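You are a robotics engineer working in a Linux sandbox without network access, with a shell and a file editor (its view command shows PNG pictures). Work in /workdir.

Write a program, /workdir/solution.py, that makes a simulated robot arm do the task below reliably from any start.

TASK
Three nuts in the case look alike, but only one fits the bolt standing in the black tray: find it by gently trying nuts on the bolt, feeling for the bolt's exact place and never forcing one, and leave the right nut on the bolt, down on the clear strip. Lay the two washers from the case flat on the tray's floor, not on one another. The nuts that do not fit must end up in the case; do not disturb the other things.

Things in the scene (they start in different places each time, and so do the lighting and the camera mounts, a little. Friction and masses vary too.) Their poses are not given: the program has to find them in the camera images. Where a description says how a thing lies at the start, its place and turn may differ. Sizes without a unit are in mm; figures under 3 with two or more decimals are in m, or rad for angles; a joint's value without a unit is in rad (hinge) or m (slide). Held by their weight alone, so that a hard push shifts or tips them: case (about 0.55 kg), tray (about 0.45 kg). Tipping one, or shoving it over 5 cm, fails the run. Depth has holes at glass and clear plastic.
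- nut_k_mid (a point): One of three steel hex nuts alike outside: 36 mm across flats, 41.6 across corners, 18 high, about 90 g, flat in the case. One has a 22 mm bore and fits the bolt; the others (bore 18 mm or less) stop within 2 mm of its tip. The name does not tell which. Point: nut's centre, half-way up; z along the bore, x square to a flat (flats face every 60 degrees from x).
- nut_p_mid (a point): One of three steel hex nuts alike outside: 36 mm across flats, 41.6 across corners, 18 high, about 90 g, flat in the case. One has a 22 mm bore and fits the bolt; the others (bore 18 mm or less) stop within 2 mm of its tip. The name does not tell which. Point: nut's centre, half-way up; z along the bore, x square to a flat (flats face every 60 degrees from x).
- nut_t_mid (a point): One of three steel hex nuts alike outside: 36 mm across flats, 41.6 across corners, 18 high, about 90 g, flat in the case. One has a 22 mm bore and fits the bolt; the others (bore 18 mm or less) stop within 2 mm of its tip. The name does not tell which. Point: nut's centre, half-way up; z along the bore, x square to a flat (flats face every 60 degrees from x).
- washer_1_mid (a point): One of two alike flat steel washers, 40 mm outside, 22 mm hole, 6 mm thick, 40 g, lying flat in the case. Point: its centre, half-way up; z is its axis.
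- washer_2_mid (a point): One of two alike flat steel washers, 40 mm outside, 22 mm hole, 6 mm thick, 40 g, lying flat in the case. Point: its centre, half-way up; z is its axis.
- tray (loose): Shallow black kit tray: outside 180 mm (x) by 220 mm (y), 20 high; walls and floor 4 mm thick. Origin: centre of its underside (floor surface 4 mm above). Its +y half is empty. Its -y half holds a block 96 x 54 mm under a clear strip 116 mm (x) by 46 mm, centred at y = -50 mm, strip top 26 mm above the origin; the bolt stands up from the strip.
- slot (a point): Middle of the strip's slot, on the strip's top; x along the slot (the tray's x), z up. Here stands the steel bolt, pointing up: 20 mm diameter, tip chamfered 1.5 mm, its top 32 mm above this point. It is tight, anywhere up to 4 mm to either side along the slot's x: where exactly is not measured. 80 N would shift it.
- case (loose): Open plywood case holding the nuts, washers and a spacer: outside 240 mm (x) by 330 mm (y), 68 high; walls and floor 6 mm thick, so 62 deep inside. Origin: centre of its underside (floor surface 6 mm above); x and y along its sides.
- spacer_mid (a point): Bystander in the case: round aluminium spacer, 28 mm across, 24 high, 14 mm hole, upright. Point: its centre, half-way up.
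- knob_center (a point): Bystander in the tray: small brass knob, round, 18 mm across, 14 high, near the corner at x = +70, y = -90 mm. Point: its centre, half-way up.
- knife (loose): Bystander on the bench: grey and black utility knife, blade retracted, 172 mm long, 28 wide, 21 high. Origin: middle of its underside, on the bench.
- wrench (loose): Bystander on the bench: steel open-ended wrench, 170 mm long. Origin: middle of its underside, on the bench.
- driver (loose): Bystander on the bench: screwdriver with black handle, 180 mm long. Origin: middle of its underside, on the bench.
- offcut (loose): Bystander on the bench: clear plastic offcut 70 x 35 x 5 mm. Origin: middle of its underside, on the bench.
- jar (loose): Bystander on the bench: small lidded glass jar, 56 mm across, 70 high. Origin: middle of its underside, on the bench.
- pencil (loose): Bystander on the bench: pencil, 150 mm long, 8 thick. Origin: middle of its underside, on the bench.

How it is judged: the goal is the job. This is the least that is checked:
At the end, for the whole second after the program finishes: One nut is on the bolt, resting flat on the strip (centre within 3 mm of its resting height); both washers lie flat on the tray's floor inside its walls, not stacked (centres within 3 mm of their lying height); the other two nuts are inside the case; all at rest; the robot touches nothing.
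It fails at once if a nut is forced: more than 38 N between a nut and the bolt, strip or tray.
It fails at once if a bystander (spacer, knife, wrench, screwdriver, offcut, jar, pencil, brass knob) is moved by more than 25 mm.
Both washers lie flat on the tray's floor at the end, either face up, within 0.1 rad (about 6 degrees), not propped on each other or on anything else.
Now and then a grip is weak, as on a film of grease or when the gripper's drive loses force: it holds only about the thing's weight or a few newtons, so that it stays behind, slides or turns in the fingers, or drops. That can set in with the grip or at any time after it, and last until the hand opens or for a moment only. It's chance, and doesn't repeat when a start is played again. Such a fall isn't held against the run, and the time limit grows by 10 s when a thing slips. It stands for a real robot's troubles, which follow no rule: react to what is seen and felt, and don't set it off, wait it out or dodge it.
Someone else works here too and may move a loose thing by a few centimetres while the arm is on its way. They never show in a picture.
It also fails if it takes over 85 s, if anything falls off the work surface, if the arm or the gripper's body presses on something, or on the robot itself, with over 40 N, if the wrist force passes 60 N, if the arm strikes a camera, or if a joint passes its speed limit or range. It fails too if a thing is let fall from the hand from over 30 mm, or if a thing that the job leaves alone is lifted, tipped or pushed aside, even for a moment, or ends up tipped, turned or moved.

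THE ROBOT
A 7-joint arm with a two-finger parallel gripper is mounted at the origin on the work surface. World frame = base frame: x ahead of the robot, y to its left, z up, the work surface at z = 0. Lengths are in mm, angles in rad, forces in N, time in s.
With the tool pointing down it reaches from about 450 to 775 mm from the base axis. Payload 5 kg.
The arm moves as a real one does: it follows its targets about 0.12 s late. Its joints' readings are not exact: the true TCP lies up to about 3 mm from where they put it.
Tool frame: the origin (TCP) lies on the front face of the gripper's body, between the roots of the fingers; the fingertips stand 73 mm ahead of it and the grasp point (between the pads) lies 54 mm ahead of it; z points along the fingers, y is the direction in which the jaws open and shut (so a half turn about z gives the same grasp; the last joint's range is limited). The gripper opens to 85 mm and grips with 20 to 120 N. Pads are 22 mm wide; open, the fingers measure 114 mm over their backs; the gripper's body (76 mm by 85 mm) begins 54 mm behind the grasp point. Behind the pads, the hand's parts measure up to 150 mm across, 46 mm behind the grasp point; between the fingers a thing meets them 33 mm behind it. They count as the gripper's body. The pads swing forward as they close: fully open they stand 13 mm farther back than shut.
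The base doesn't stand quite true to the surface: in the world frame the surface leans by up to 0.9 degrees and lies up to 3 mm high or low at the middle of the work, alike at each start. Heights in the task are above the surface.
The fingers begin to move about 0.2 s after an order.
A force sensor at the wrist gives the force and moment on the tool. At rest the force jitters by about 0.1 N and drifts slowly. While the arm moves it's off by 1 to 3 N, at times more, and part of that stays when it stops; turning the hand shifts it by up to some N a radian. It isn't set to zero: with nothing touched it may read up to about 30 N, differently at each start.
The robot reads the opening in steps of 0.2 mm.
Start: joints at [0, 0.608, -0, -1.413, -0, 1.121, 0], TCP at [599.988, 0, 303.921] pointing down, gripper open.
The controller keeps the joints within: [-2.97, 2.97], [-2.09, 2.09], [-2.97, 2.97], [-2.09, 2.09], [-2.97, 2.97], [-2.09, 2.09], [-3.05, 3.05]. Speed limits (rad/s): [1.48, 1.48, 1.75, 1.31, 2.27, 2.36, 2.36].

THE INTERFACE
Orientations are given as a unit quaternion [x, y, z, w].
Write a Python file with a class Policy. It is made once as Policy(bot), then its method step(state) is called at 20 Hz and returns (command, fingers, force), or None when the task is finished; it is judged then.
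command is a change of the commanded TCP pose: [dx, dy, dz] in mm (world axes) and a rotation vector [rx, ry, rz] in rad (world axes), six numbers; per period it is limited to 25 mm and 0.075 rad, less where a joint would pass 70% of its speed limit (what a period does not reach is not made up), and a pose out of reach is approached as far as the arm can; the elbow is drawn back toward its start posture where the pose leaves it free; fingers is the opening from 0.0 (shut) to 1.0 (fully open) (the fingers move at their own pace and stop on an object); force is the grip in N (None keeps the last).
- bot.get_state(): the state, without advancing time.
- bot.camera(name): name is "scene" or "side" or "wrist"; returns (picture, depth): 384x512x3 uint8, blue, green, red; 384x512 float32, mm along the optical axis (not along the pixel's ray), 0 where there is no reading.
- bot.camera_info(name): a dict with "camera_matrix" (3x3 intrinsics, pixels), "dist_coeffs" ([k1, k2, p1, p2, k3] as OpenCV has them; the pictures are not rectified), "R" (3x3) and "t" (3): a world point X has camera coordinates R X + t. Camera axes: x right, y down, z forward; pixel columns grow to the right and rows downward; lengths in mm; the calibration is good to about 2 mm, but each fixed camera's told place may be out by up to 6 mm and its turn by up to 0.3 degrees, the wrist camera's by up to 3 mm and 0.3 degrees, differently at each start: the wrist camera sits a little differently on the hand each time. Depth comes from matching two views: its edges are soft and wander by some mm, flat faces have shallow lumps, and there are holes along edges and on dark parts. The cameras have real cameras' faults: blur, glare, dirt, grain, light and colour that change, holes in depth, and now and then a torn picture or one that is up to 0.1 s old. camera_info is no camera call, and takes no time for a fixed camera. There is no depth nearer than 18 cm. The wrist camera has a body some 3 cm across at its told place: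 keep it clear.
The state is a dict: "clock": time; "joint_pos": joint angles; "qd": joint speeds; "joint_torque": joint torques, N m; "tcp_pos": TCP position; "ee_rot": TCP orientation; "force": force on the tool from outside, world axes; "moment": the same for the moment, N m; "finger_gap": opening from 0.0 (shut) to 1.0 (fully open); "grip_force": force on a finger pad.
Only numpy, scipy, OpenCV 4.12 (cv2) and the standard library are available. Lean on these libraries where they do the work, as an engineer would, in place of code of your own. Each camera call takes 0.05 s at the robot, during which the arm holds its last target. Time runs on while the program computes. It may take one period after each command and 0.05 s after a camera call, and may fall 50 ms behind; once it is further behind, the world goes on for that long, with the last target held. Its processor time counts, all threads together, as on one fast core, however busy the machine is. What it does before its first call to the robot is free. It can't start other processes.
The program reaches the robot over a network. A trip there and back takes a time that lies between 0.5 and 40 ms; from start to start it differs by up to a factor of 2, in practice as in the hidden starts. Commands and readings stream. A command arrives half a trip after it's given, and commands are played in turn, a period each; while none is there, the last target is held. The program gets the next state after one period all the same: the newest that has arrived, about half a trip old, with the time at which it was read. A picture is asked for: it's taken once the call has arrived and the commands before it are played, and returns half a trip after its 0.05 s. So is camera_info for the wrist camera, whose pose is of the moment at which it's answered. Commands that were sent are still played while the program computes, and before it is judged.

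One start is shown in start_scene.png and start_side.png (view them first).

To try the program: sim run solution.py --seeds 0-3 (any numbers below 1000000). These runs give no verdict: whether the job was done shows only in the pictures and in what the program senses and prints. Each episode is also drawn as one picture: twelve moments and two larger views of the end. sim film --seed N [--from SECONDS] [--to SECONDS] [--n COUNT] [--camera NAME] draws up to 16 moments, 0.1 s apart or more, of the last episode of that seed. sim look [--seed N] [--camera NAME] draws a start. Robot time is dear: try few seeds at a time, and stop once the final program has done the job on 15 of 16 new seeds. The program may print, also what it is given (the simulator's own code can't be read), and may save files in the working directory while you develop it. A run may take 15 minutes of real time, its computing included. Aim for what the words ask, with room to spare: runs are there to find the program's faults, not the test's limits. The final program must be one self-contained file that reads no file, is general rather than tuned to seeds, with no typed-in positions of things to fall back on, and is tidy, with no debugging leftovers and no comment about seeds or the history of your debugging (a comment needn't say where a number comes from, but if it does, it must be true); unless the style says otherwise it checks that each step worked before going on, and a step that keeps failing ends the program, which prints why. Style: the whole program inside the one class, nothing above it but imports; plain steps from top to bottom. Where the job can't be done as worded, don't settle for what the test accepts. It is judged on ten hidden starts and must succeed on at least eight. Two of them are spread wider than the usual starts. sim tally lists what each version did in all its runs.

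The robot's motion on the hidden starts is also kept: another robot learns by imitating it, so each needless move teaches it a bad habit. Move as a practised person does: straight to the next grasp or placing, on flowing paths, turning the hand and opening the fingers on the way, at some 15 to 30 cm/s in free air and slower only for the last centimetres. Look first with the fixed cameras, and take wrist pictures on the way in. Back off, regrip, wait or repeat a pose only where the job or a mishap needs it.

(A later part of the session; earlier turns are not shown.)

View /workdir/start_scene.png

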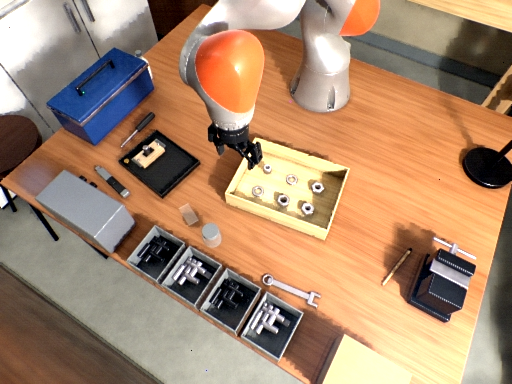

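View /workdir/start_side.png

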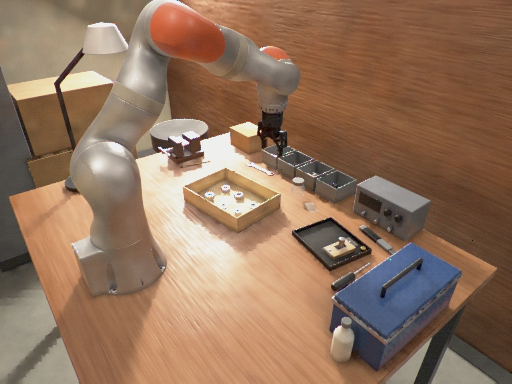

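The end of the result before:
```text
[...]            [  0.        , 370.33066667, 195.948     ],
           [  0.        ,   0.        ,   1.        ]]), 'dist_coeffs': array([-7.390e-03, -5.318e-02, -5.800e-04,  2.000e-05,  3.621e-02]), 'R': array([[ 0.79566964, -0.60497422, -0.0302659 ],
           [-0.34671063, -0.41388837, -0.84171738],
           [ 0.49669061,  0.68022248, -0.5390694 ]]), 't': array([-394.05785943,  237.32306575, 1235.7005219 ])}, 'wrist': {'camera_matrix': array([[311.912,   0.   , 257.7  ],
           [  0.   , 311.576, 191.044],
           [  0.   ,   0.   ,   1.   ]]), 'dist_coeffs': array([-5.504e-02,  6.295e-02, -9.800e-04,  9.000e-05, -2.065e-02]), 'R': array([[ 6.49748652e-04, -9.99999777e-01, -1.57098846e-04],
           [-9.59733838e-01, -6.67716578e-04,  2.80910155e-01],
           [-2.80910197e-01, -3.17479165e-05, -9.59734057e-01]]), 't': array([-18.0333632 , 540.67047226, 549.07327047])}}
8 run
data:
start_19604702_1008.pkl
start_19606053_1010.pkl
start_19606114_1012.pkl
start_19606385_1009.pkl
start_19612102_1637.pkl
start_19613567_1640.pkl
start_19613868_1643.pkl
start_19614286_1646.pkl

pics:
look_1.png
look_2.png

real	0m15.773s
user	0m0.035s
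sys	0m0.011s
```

```bash
cd /workdir/data; mv start_19606385_1009.pkl s0.pkl; mv start_19604702_1008.pkl s1.pkl; mv start_19606053_1010.pkl s2.pkl; mv start_19606114_1012.pkl s3.pkl; mv start_19612102_1637.pkl s4.pkl; mv start_19613567_1640.pkl s5.pkl; mv start_19613868_1643.pkl s6.pkl; mv start_19614286_1646.pkl s7.pkl; cd ..
cat > viz.py <<'E'
import numpy as np, cv2, pickle
def cloud(depth, info):
    h,w=depth.shape
    uv=np.stack(np.meshgrid(np.arange(w),np.arange(h)),-1).reshape(-1,1,2).astype(np.float32)
    n=cv2.undistortPoints(uv,info['camera_matrix'],info['dist_coeffs']).reshape(h,w,2)
    P=np.dstack([n*depth[...,None],depth])
    return (P-info['t'])@info['R']
def ortho(img,info,z,x0,x1,y0,y1,res):
    xs=np.arange(x1,x0,-res); ys=np.arange(y1,y0,-res)
    X,Y=np.meshgrid(xs,ys,indexing='ij')
    P=np.stack([X,Y,np.full_like(X,z)],-1).reshape(-1,3).astype(np.float64)
    uv=cv2.projectPoints(P,cv2.Rodrigues(info['R'])[0],info['t'],info['camera_matrix'],info['dist_coeffs'])[0].reshape(X.shape+(2,)).astype(np.float32)
    return cv2.remap(img,uv[...,0],uv[...,1],cv2.INTER_CUBIC)
def hcol(z,valid,lo=-10,hi=80):
    c=cv2.applyColorMap(np.clip((z-lo)/(hi-lo)*255,0,255).astype(np.uint8),cv2.COLORMAP_TURBO); c[~valid]=0; return c
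E
python3 - <<'E'
from viz import *
for grp in (0,4):
  rows=[]
  for s in range(grp,grp+4):
    d=pickle.load(open(f'data/s{s}.pkl','rb'))
    r=[]
    for c in('scene','side'):
        (im,dp),info=d[c]
        P=cloud(dp,info)
        r+= [ortho(im,info,10,330,830,-480,480,2.0), ortho(hcol(P[...,2],dp>0),info,10,330,830,-480,480,2.0)]
    rows.append(np.hstack(r))
  cv2.imwrite(f'o{grp}.png',np.vstack(rows))
rows=[]
for s in range(8):
    d=pickle.load(open(f'data/s{s}.pkl','rb'));(im,dp),info=d['wrist']
    rows.append(np.hstack([im,hcol(cloud(dp,info)[...,2],dp>0)]))
cv2.imwrite('w.png',np.vstack([np.hstack(rows[i:i+2]) for i in range(0,8,2)]))
print(-info['R'].T@info['t'])
E
```

View /workdir/o0.png

View /workdir/o4.png

View /workdir/w.png

```text
[673.15174501 -17.6549126  375.08165825]
```

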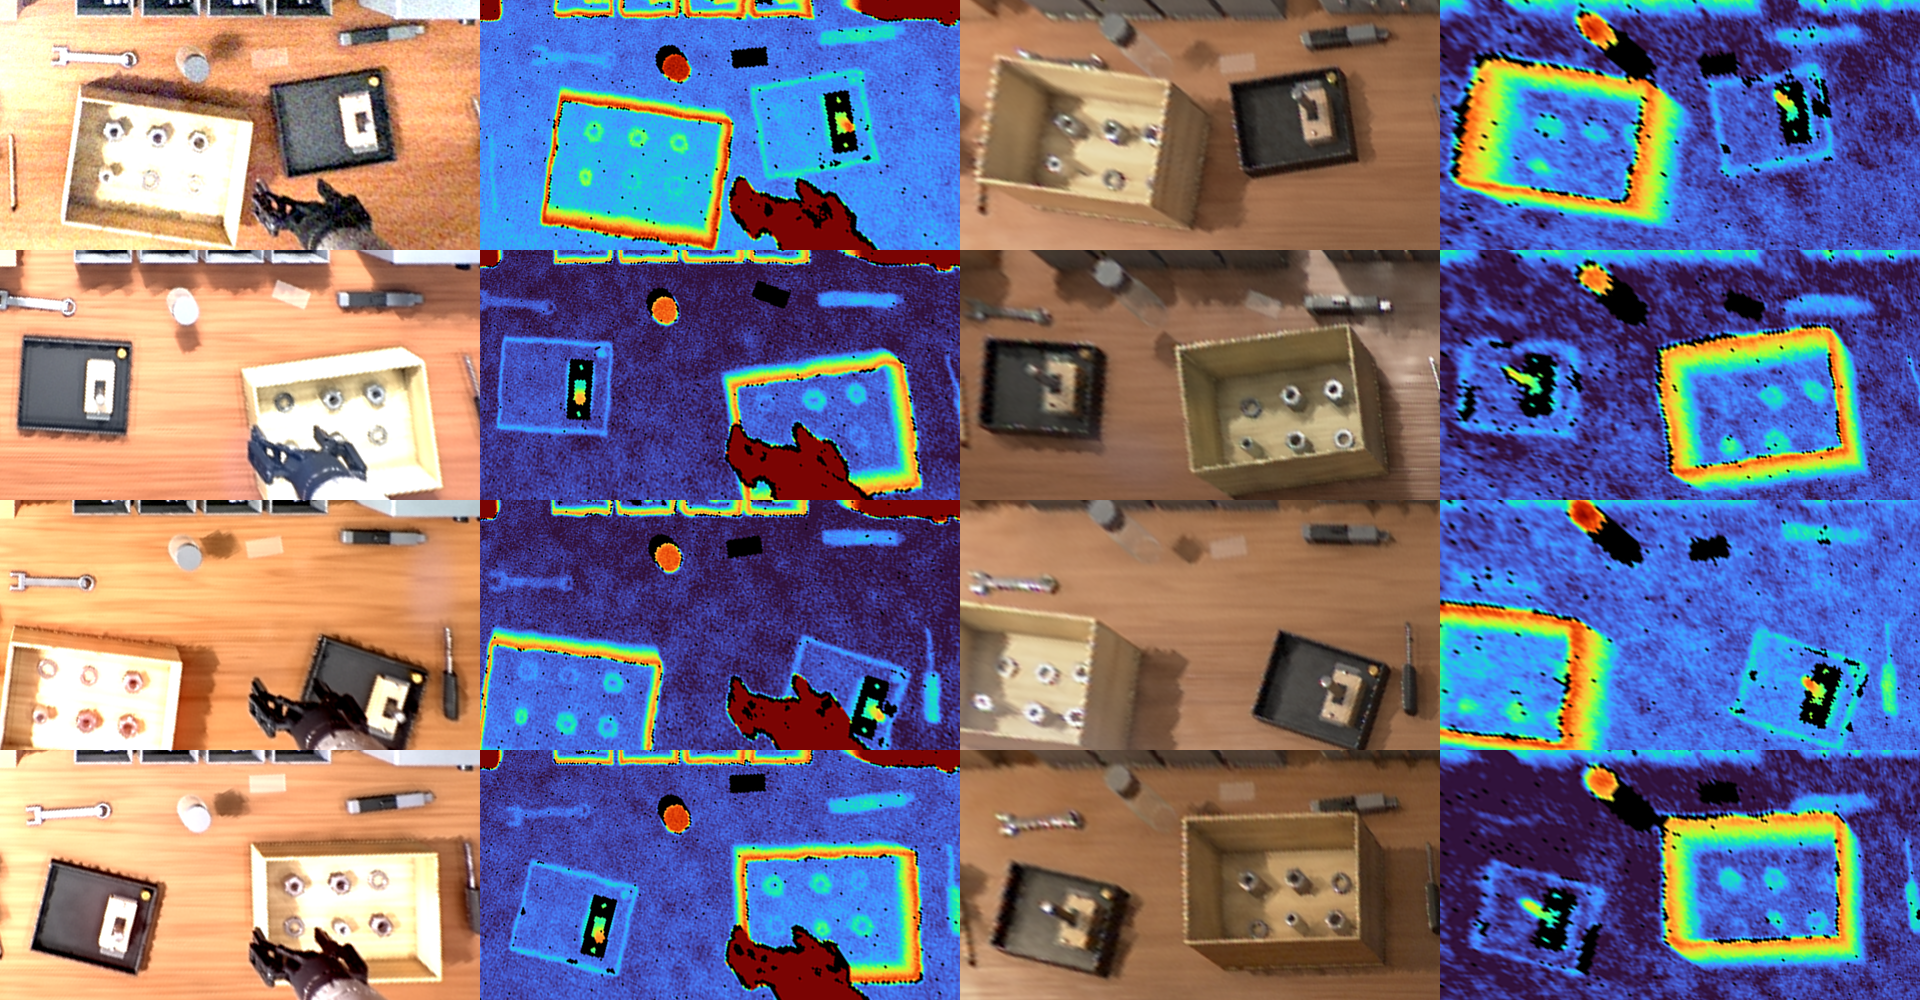

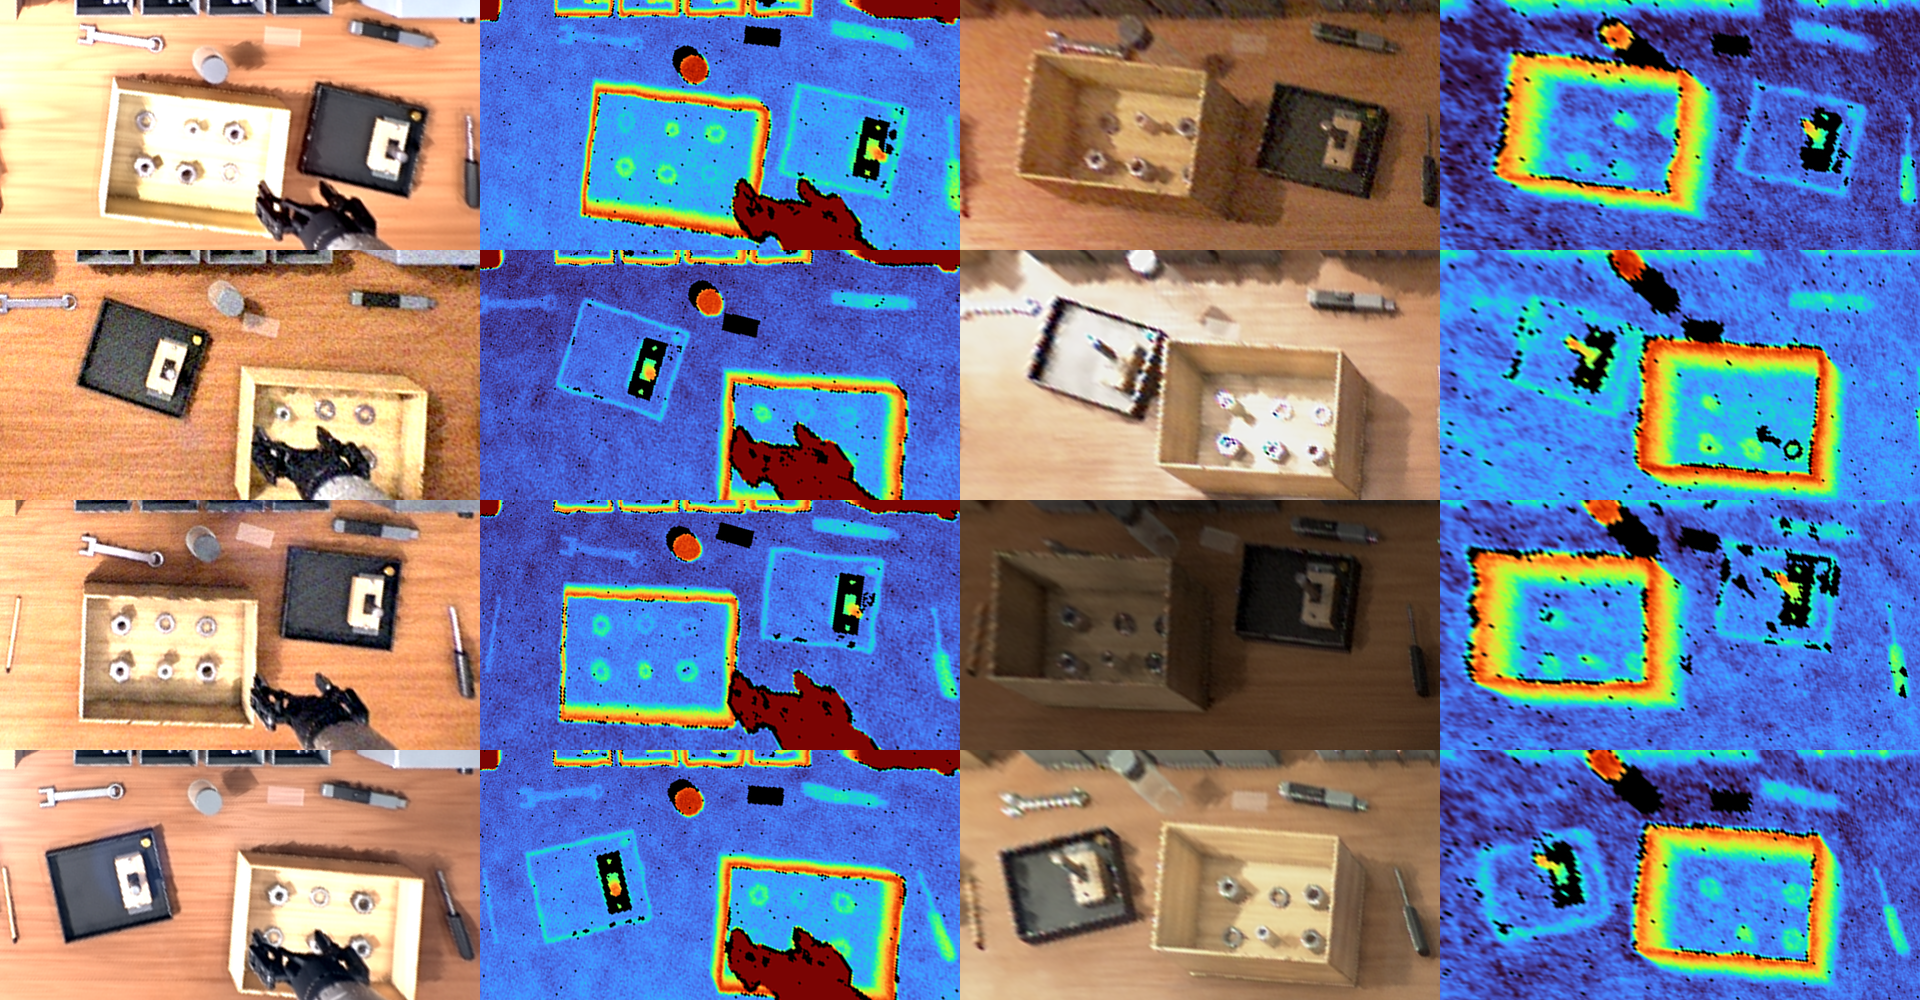

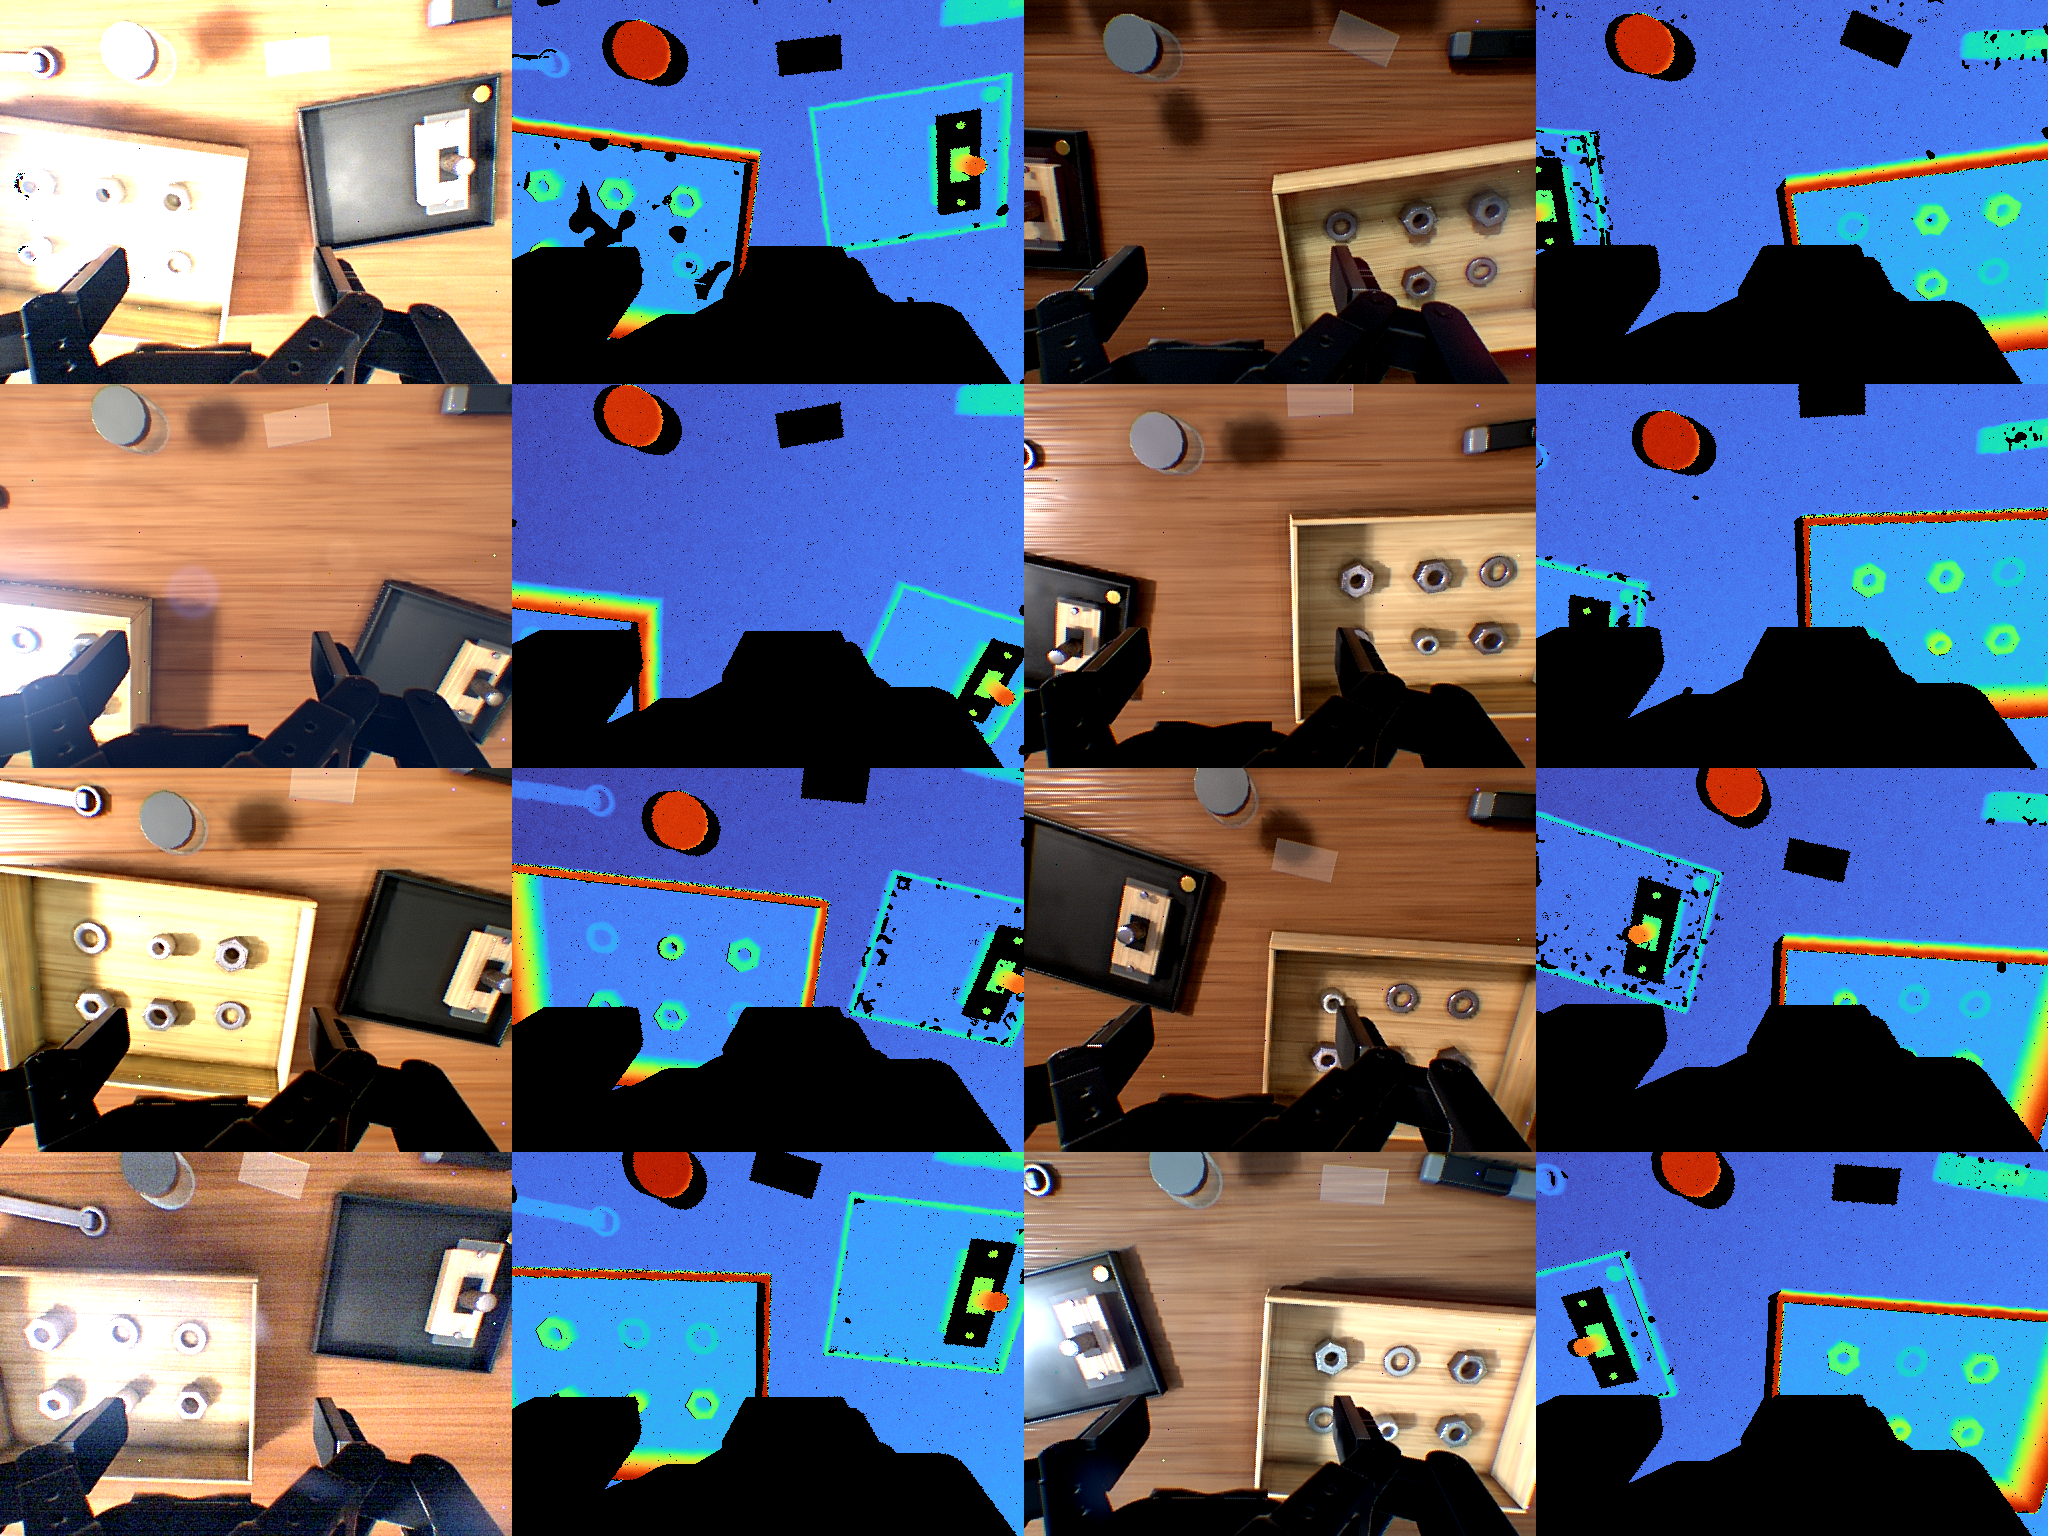

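```bash
cd /workdir; cat > t1.py <<'E'
from viz import *
import time
def plane(P):
    A=np.c_[P[:,:2]-[600,0],np.ones(len(P))]; c=np.array([0,0,np.median(P[:,2])])
    for tol in (10,6,4,3):
        m=abs(P[:,2]-A@c)<tol; c=np.linalg.lstsq(A[m],P[m,2],rcond=None)[0]
    return c,np.std((P[:,2]-A@c)[m])
rows=[]
for s in range(8):
    d=pickle.load(open(f'data/s{s}.pkl','rb')); r=[]
    for c in ('scene','side','wrist'):
        (im,dp),info=d[c]; P=cloud(dp,info)[dp>0]
        P=P[(P[:,0]>250)&(P[:,0]<850)&(abs(P[:,1])<560)]
        pl,sd=plane(P[abs(P[:,2])<20]); print(s,c,np.round(np.degrees(pl[:2]),2),pl[2].round(1),sd.round(2),end=' | ')
        h=P[:,2]-np.c_[P[:,:2]-[600,0],np.ones(len(P))]@pl
        if c!='wrist':
            m=h<90;ij=((P[m,:2]-[250,-560])/4).astype(int)
            S=np.zeros((150,280));N=S.copy();np.add.at(S,tuple(ij.T),h[m]);np.add.at(N,tuple(ij.T),1)
            r.append(hcol(S/np.maximum(N,1),N>0,-5,70)[::-1,::-1])
    print(); rows.append(np.hstack(r))
cv2.imwrite('o.png',cv2.resize(np.vstack([np.hstack(rows[i:i+2]) for i in range(0,8,2)]),None,fx=1.8,fy=1.8,interpolation=cv2.INTER_NEAREST))
rows=[]
for s,(u,v) in ((1,(300,180)),(3,(310,160)),(7,(280,170)),(6,(10,150))):
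    d=pickle.load(open(f'data/s{s}.pkl','rb'));(im,dp),info=d['wrist']
    rows.append(np.hstack([im[v:v+130,u:u+200],hcol(cloud(dp,info)[...,2],dp>0,0,35)[v:v+130,u:u+200]]))
cv2.imwrite('w.png',cv2.resize(np.vstack(rows),None,fx=3.5,fy=3.5,interpolation=cv2.INTER_NEAREST))
E
python3 t1.py
```

View /workdir/o.png

View /workdir/w.png

```text
0 scene [-0.77  0.06] 4.7 1.57 | 0 side [-0.62  0.08] -3.6 1.61 | 0 wrist [-1.16  0.2 ] 4.3 1.74 | 
1 scene [-0.44  0.07] -7.0 1.55 | 1 side [-0.48 -0.12] -5.2 1.62 | 1 wrist [-1.1  -0.71] 3.8 1.51 | 
2 scene [-0.64  0.2 ] -6.8 1.57 | 2 side [-0.21  0.04] 2.3 1.63 | 2 wrist [-0.54 -0.62] 1.0 1.06 | 
3 scene [-0.41 -0.24] -2.0 1.56 | 3 side [-0.31 -0.32] -7.5 1.6 | 3 wrist [-1.25 -0.68] 4.7 1.56 | 
4 scene [-0.65 -0.1 ] 3.8 1.56 | 4 side [-0.44  0.03] -3.4 1.62 | 4 wrist [-1.76 -0.07] 2.8 1.47 | 
5 scene [-0.57 -0.22] -1.2 1.55 | 5 side [-0.32  0.06] 5.4 1.63 | 5 wrist [-1.48 -0.31] 3.3 1.49 | 
6 scene [-0.33 -0.16] -0.9 1.57 | 6 side [-0.1  -0.11] 1.9 1.62 | 6 wrist [-1.08  0.22] 6.9 1.82 | 
7 scene [-0.67 -0.08] 2.4 1.54 | 7 side [-0.35 -0.06] -1.1 1.63 | 7 wrist [-1.75 -0.59] 4.5 1.49 |
```

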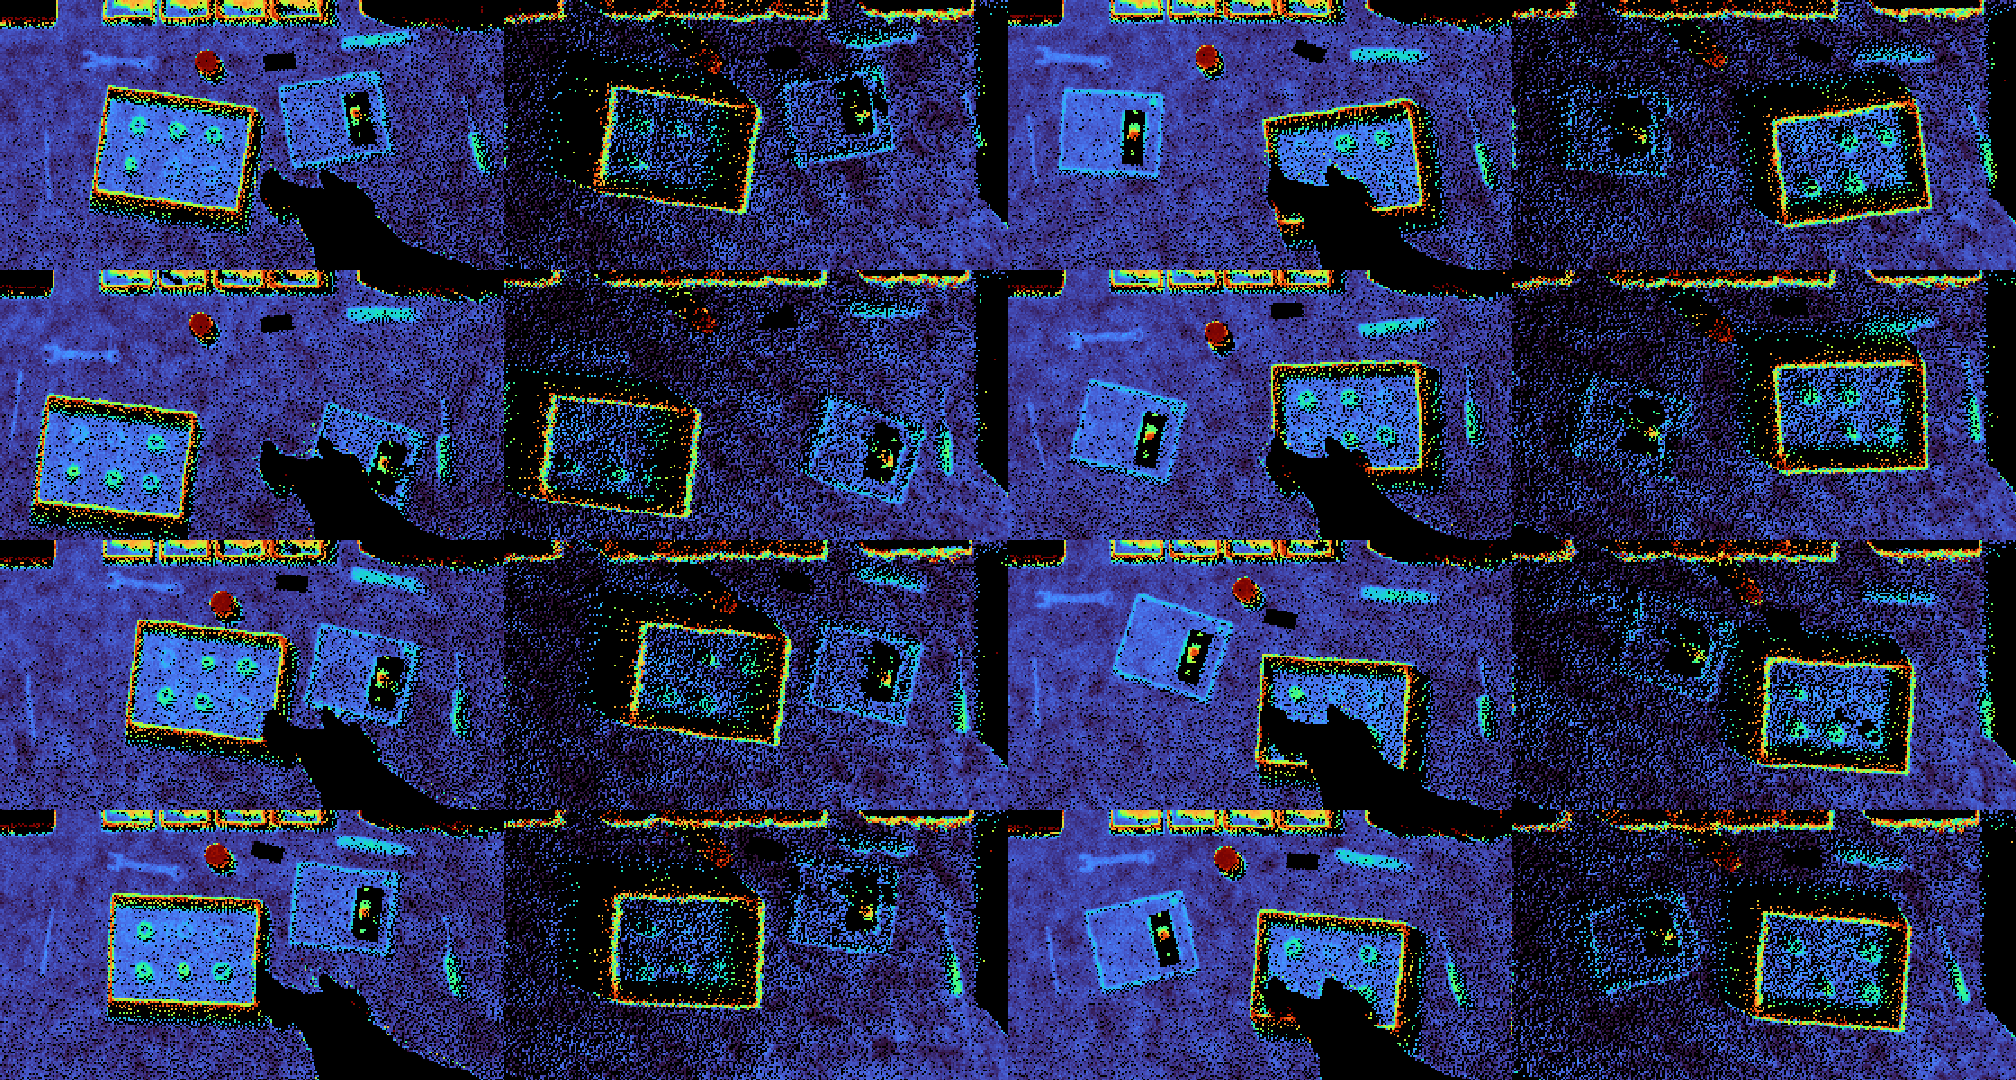

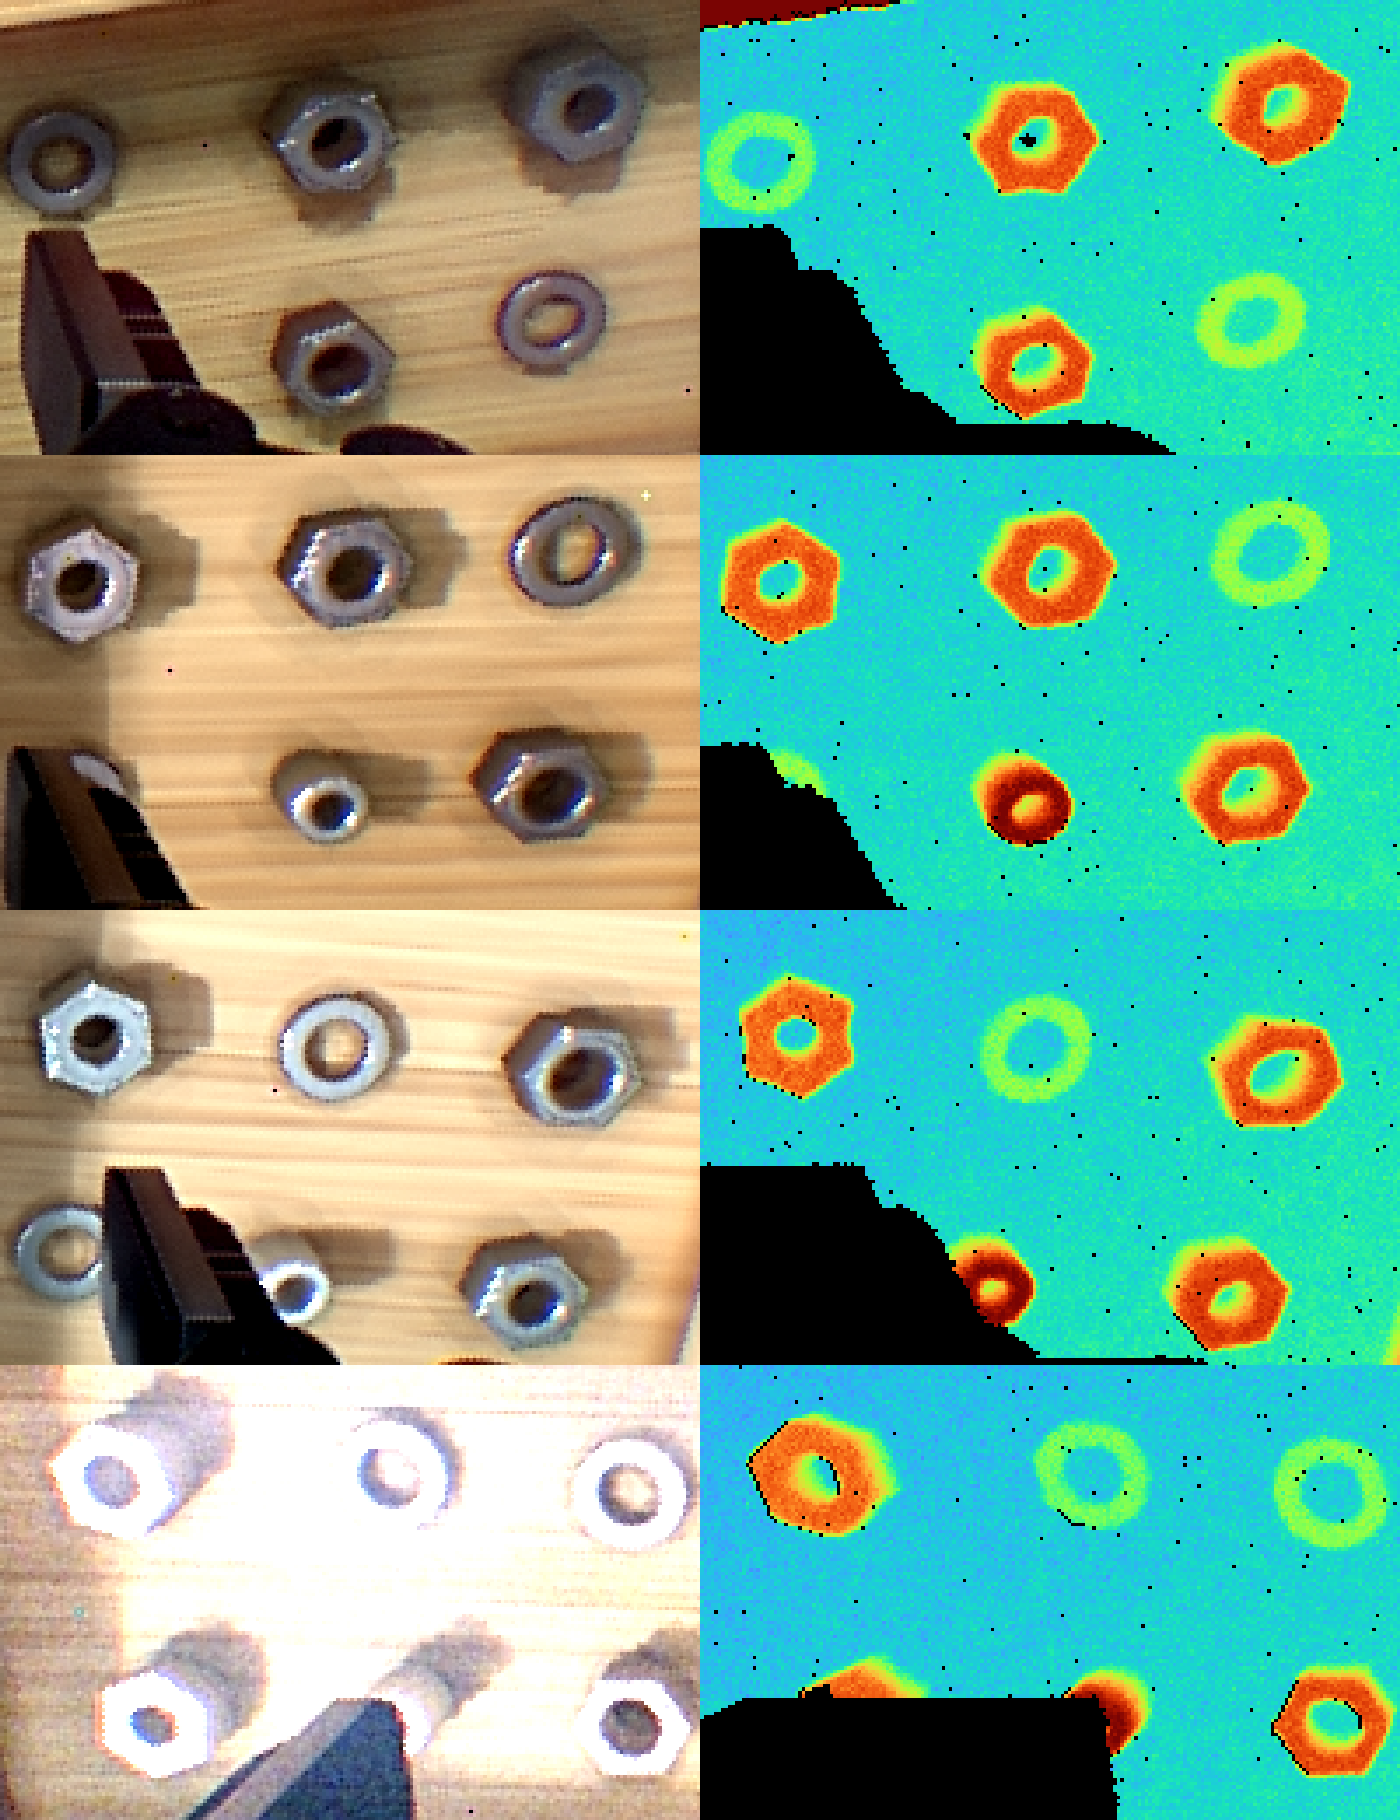

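```bash
cd /workdir; python3 - <<'E'
from viz import *
d=pickle.load(open('data/s3.pkl','rb'));(im,dp),info=d['wrist'];P=cloud(dp,info)
for (u,v) in ((334,196),(409,193),(473,187),(467,255)):
    Q=P[v-22:v+22,u-22:u+22][dp[v-22:v+22,u-22:u+22]>0]; top=np.percentile(Q[:,2],90);fl=np.percentile(Q[:,2],20)
    T=Q[Q[:,2]>top-2.5]; c=T.mean(0); z=(T[:,0]-c[0])+1j*(T[:,1]-c[1]); print(c.round(1),fl.round(1),np.degrees(np.angle((z**6).sum())/6))
(im,dp),info=d['scene'];P=cloud(dp,info)[dp>0];m=(P[:,2]>42)&(P[:,2]<70)&(P[:,1]>200)&(P[:,1]<350)&(P[:,0]>400)&(P[:,0]<650);print(P[m].mean(0),m.sum())
E
```

```text
[ 565.  -105.5   27.9] 9.9 -4.00942508951854
[ 569.2 -196.5   28.5] 10.4 -19.329182467511277
[ 572.3 -278.    16.3] 10.4 -10.333554056243607
[ 487.1 -279.2   29.2] 11.6 -21.12602780267442
[483.13105583 245.20335547  53.05091443] 34
```

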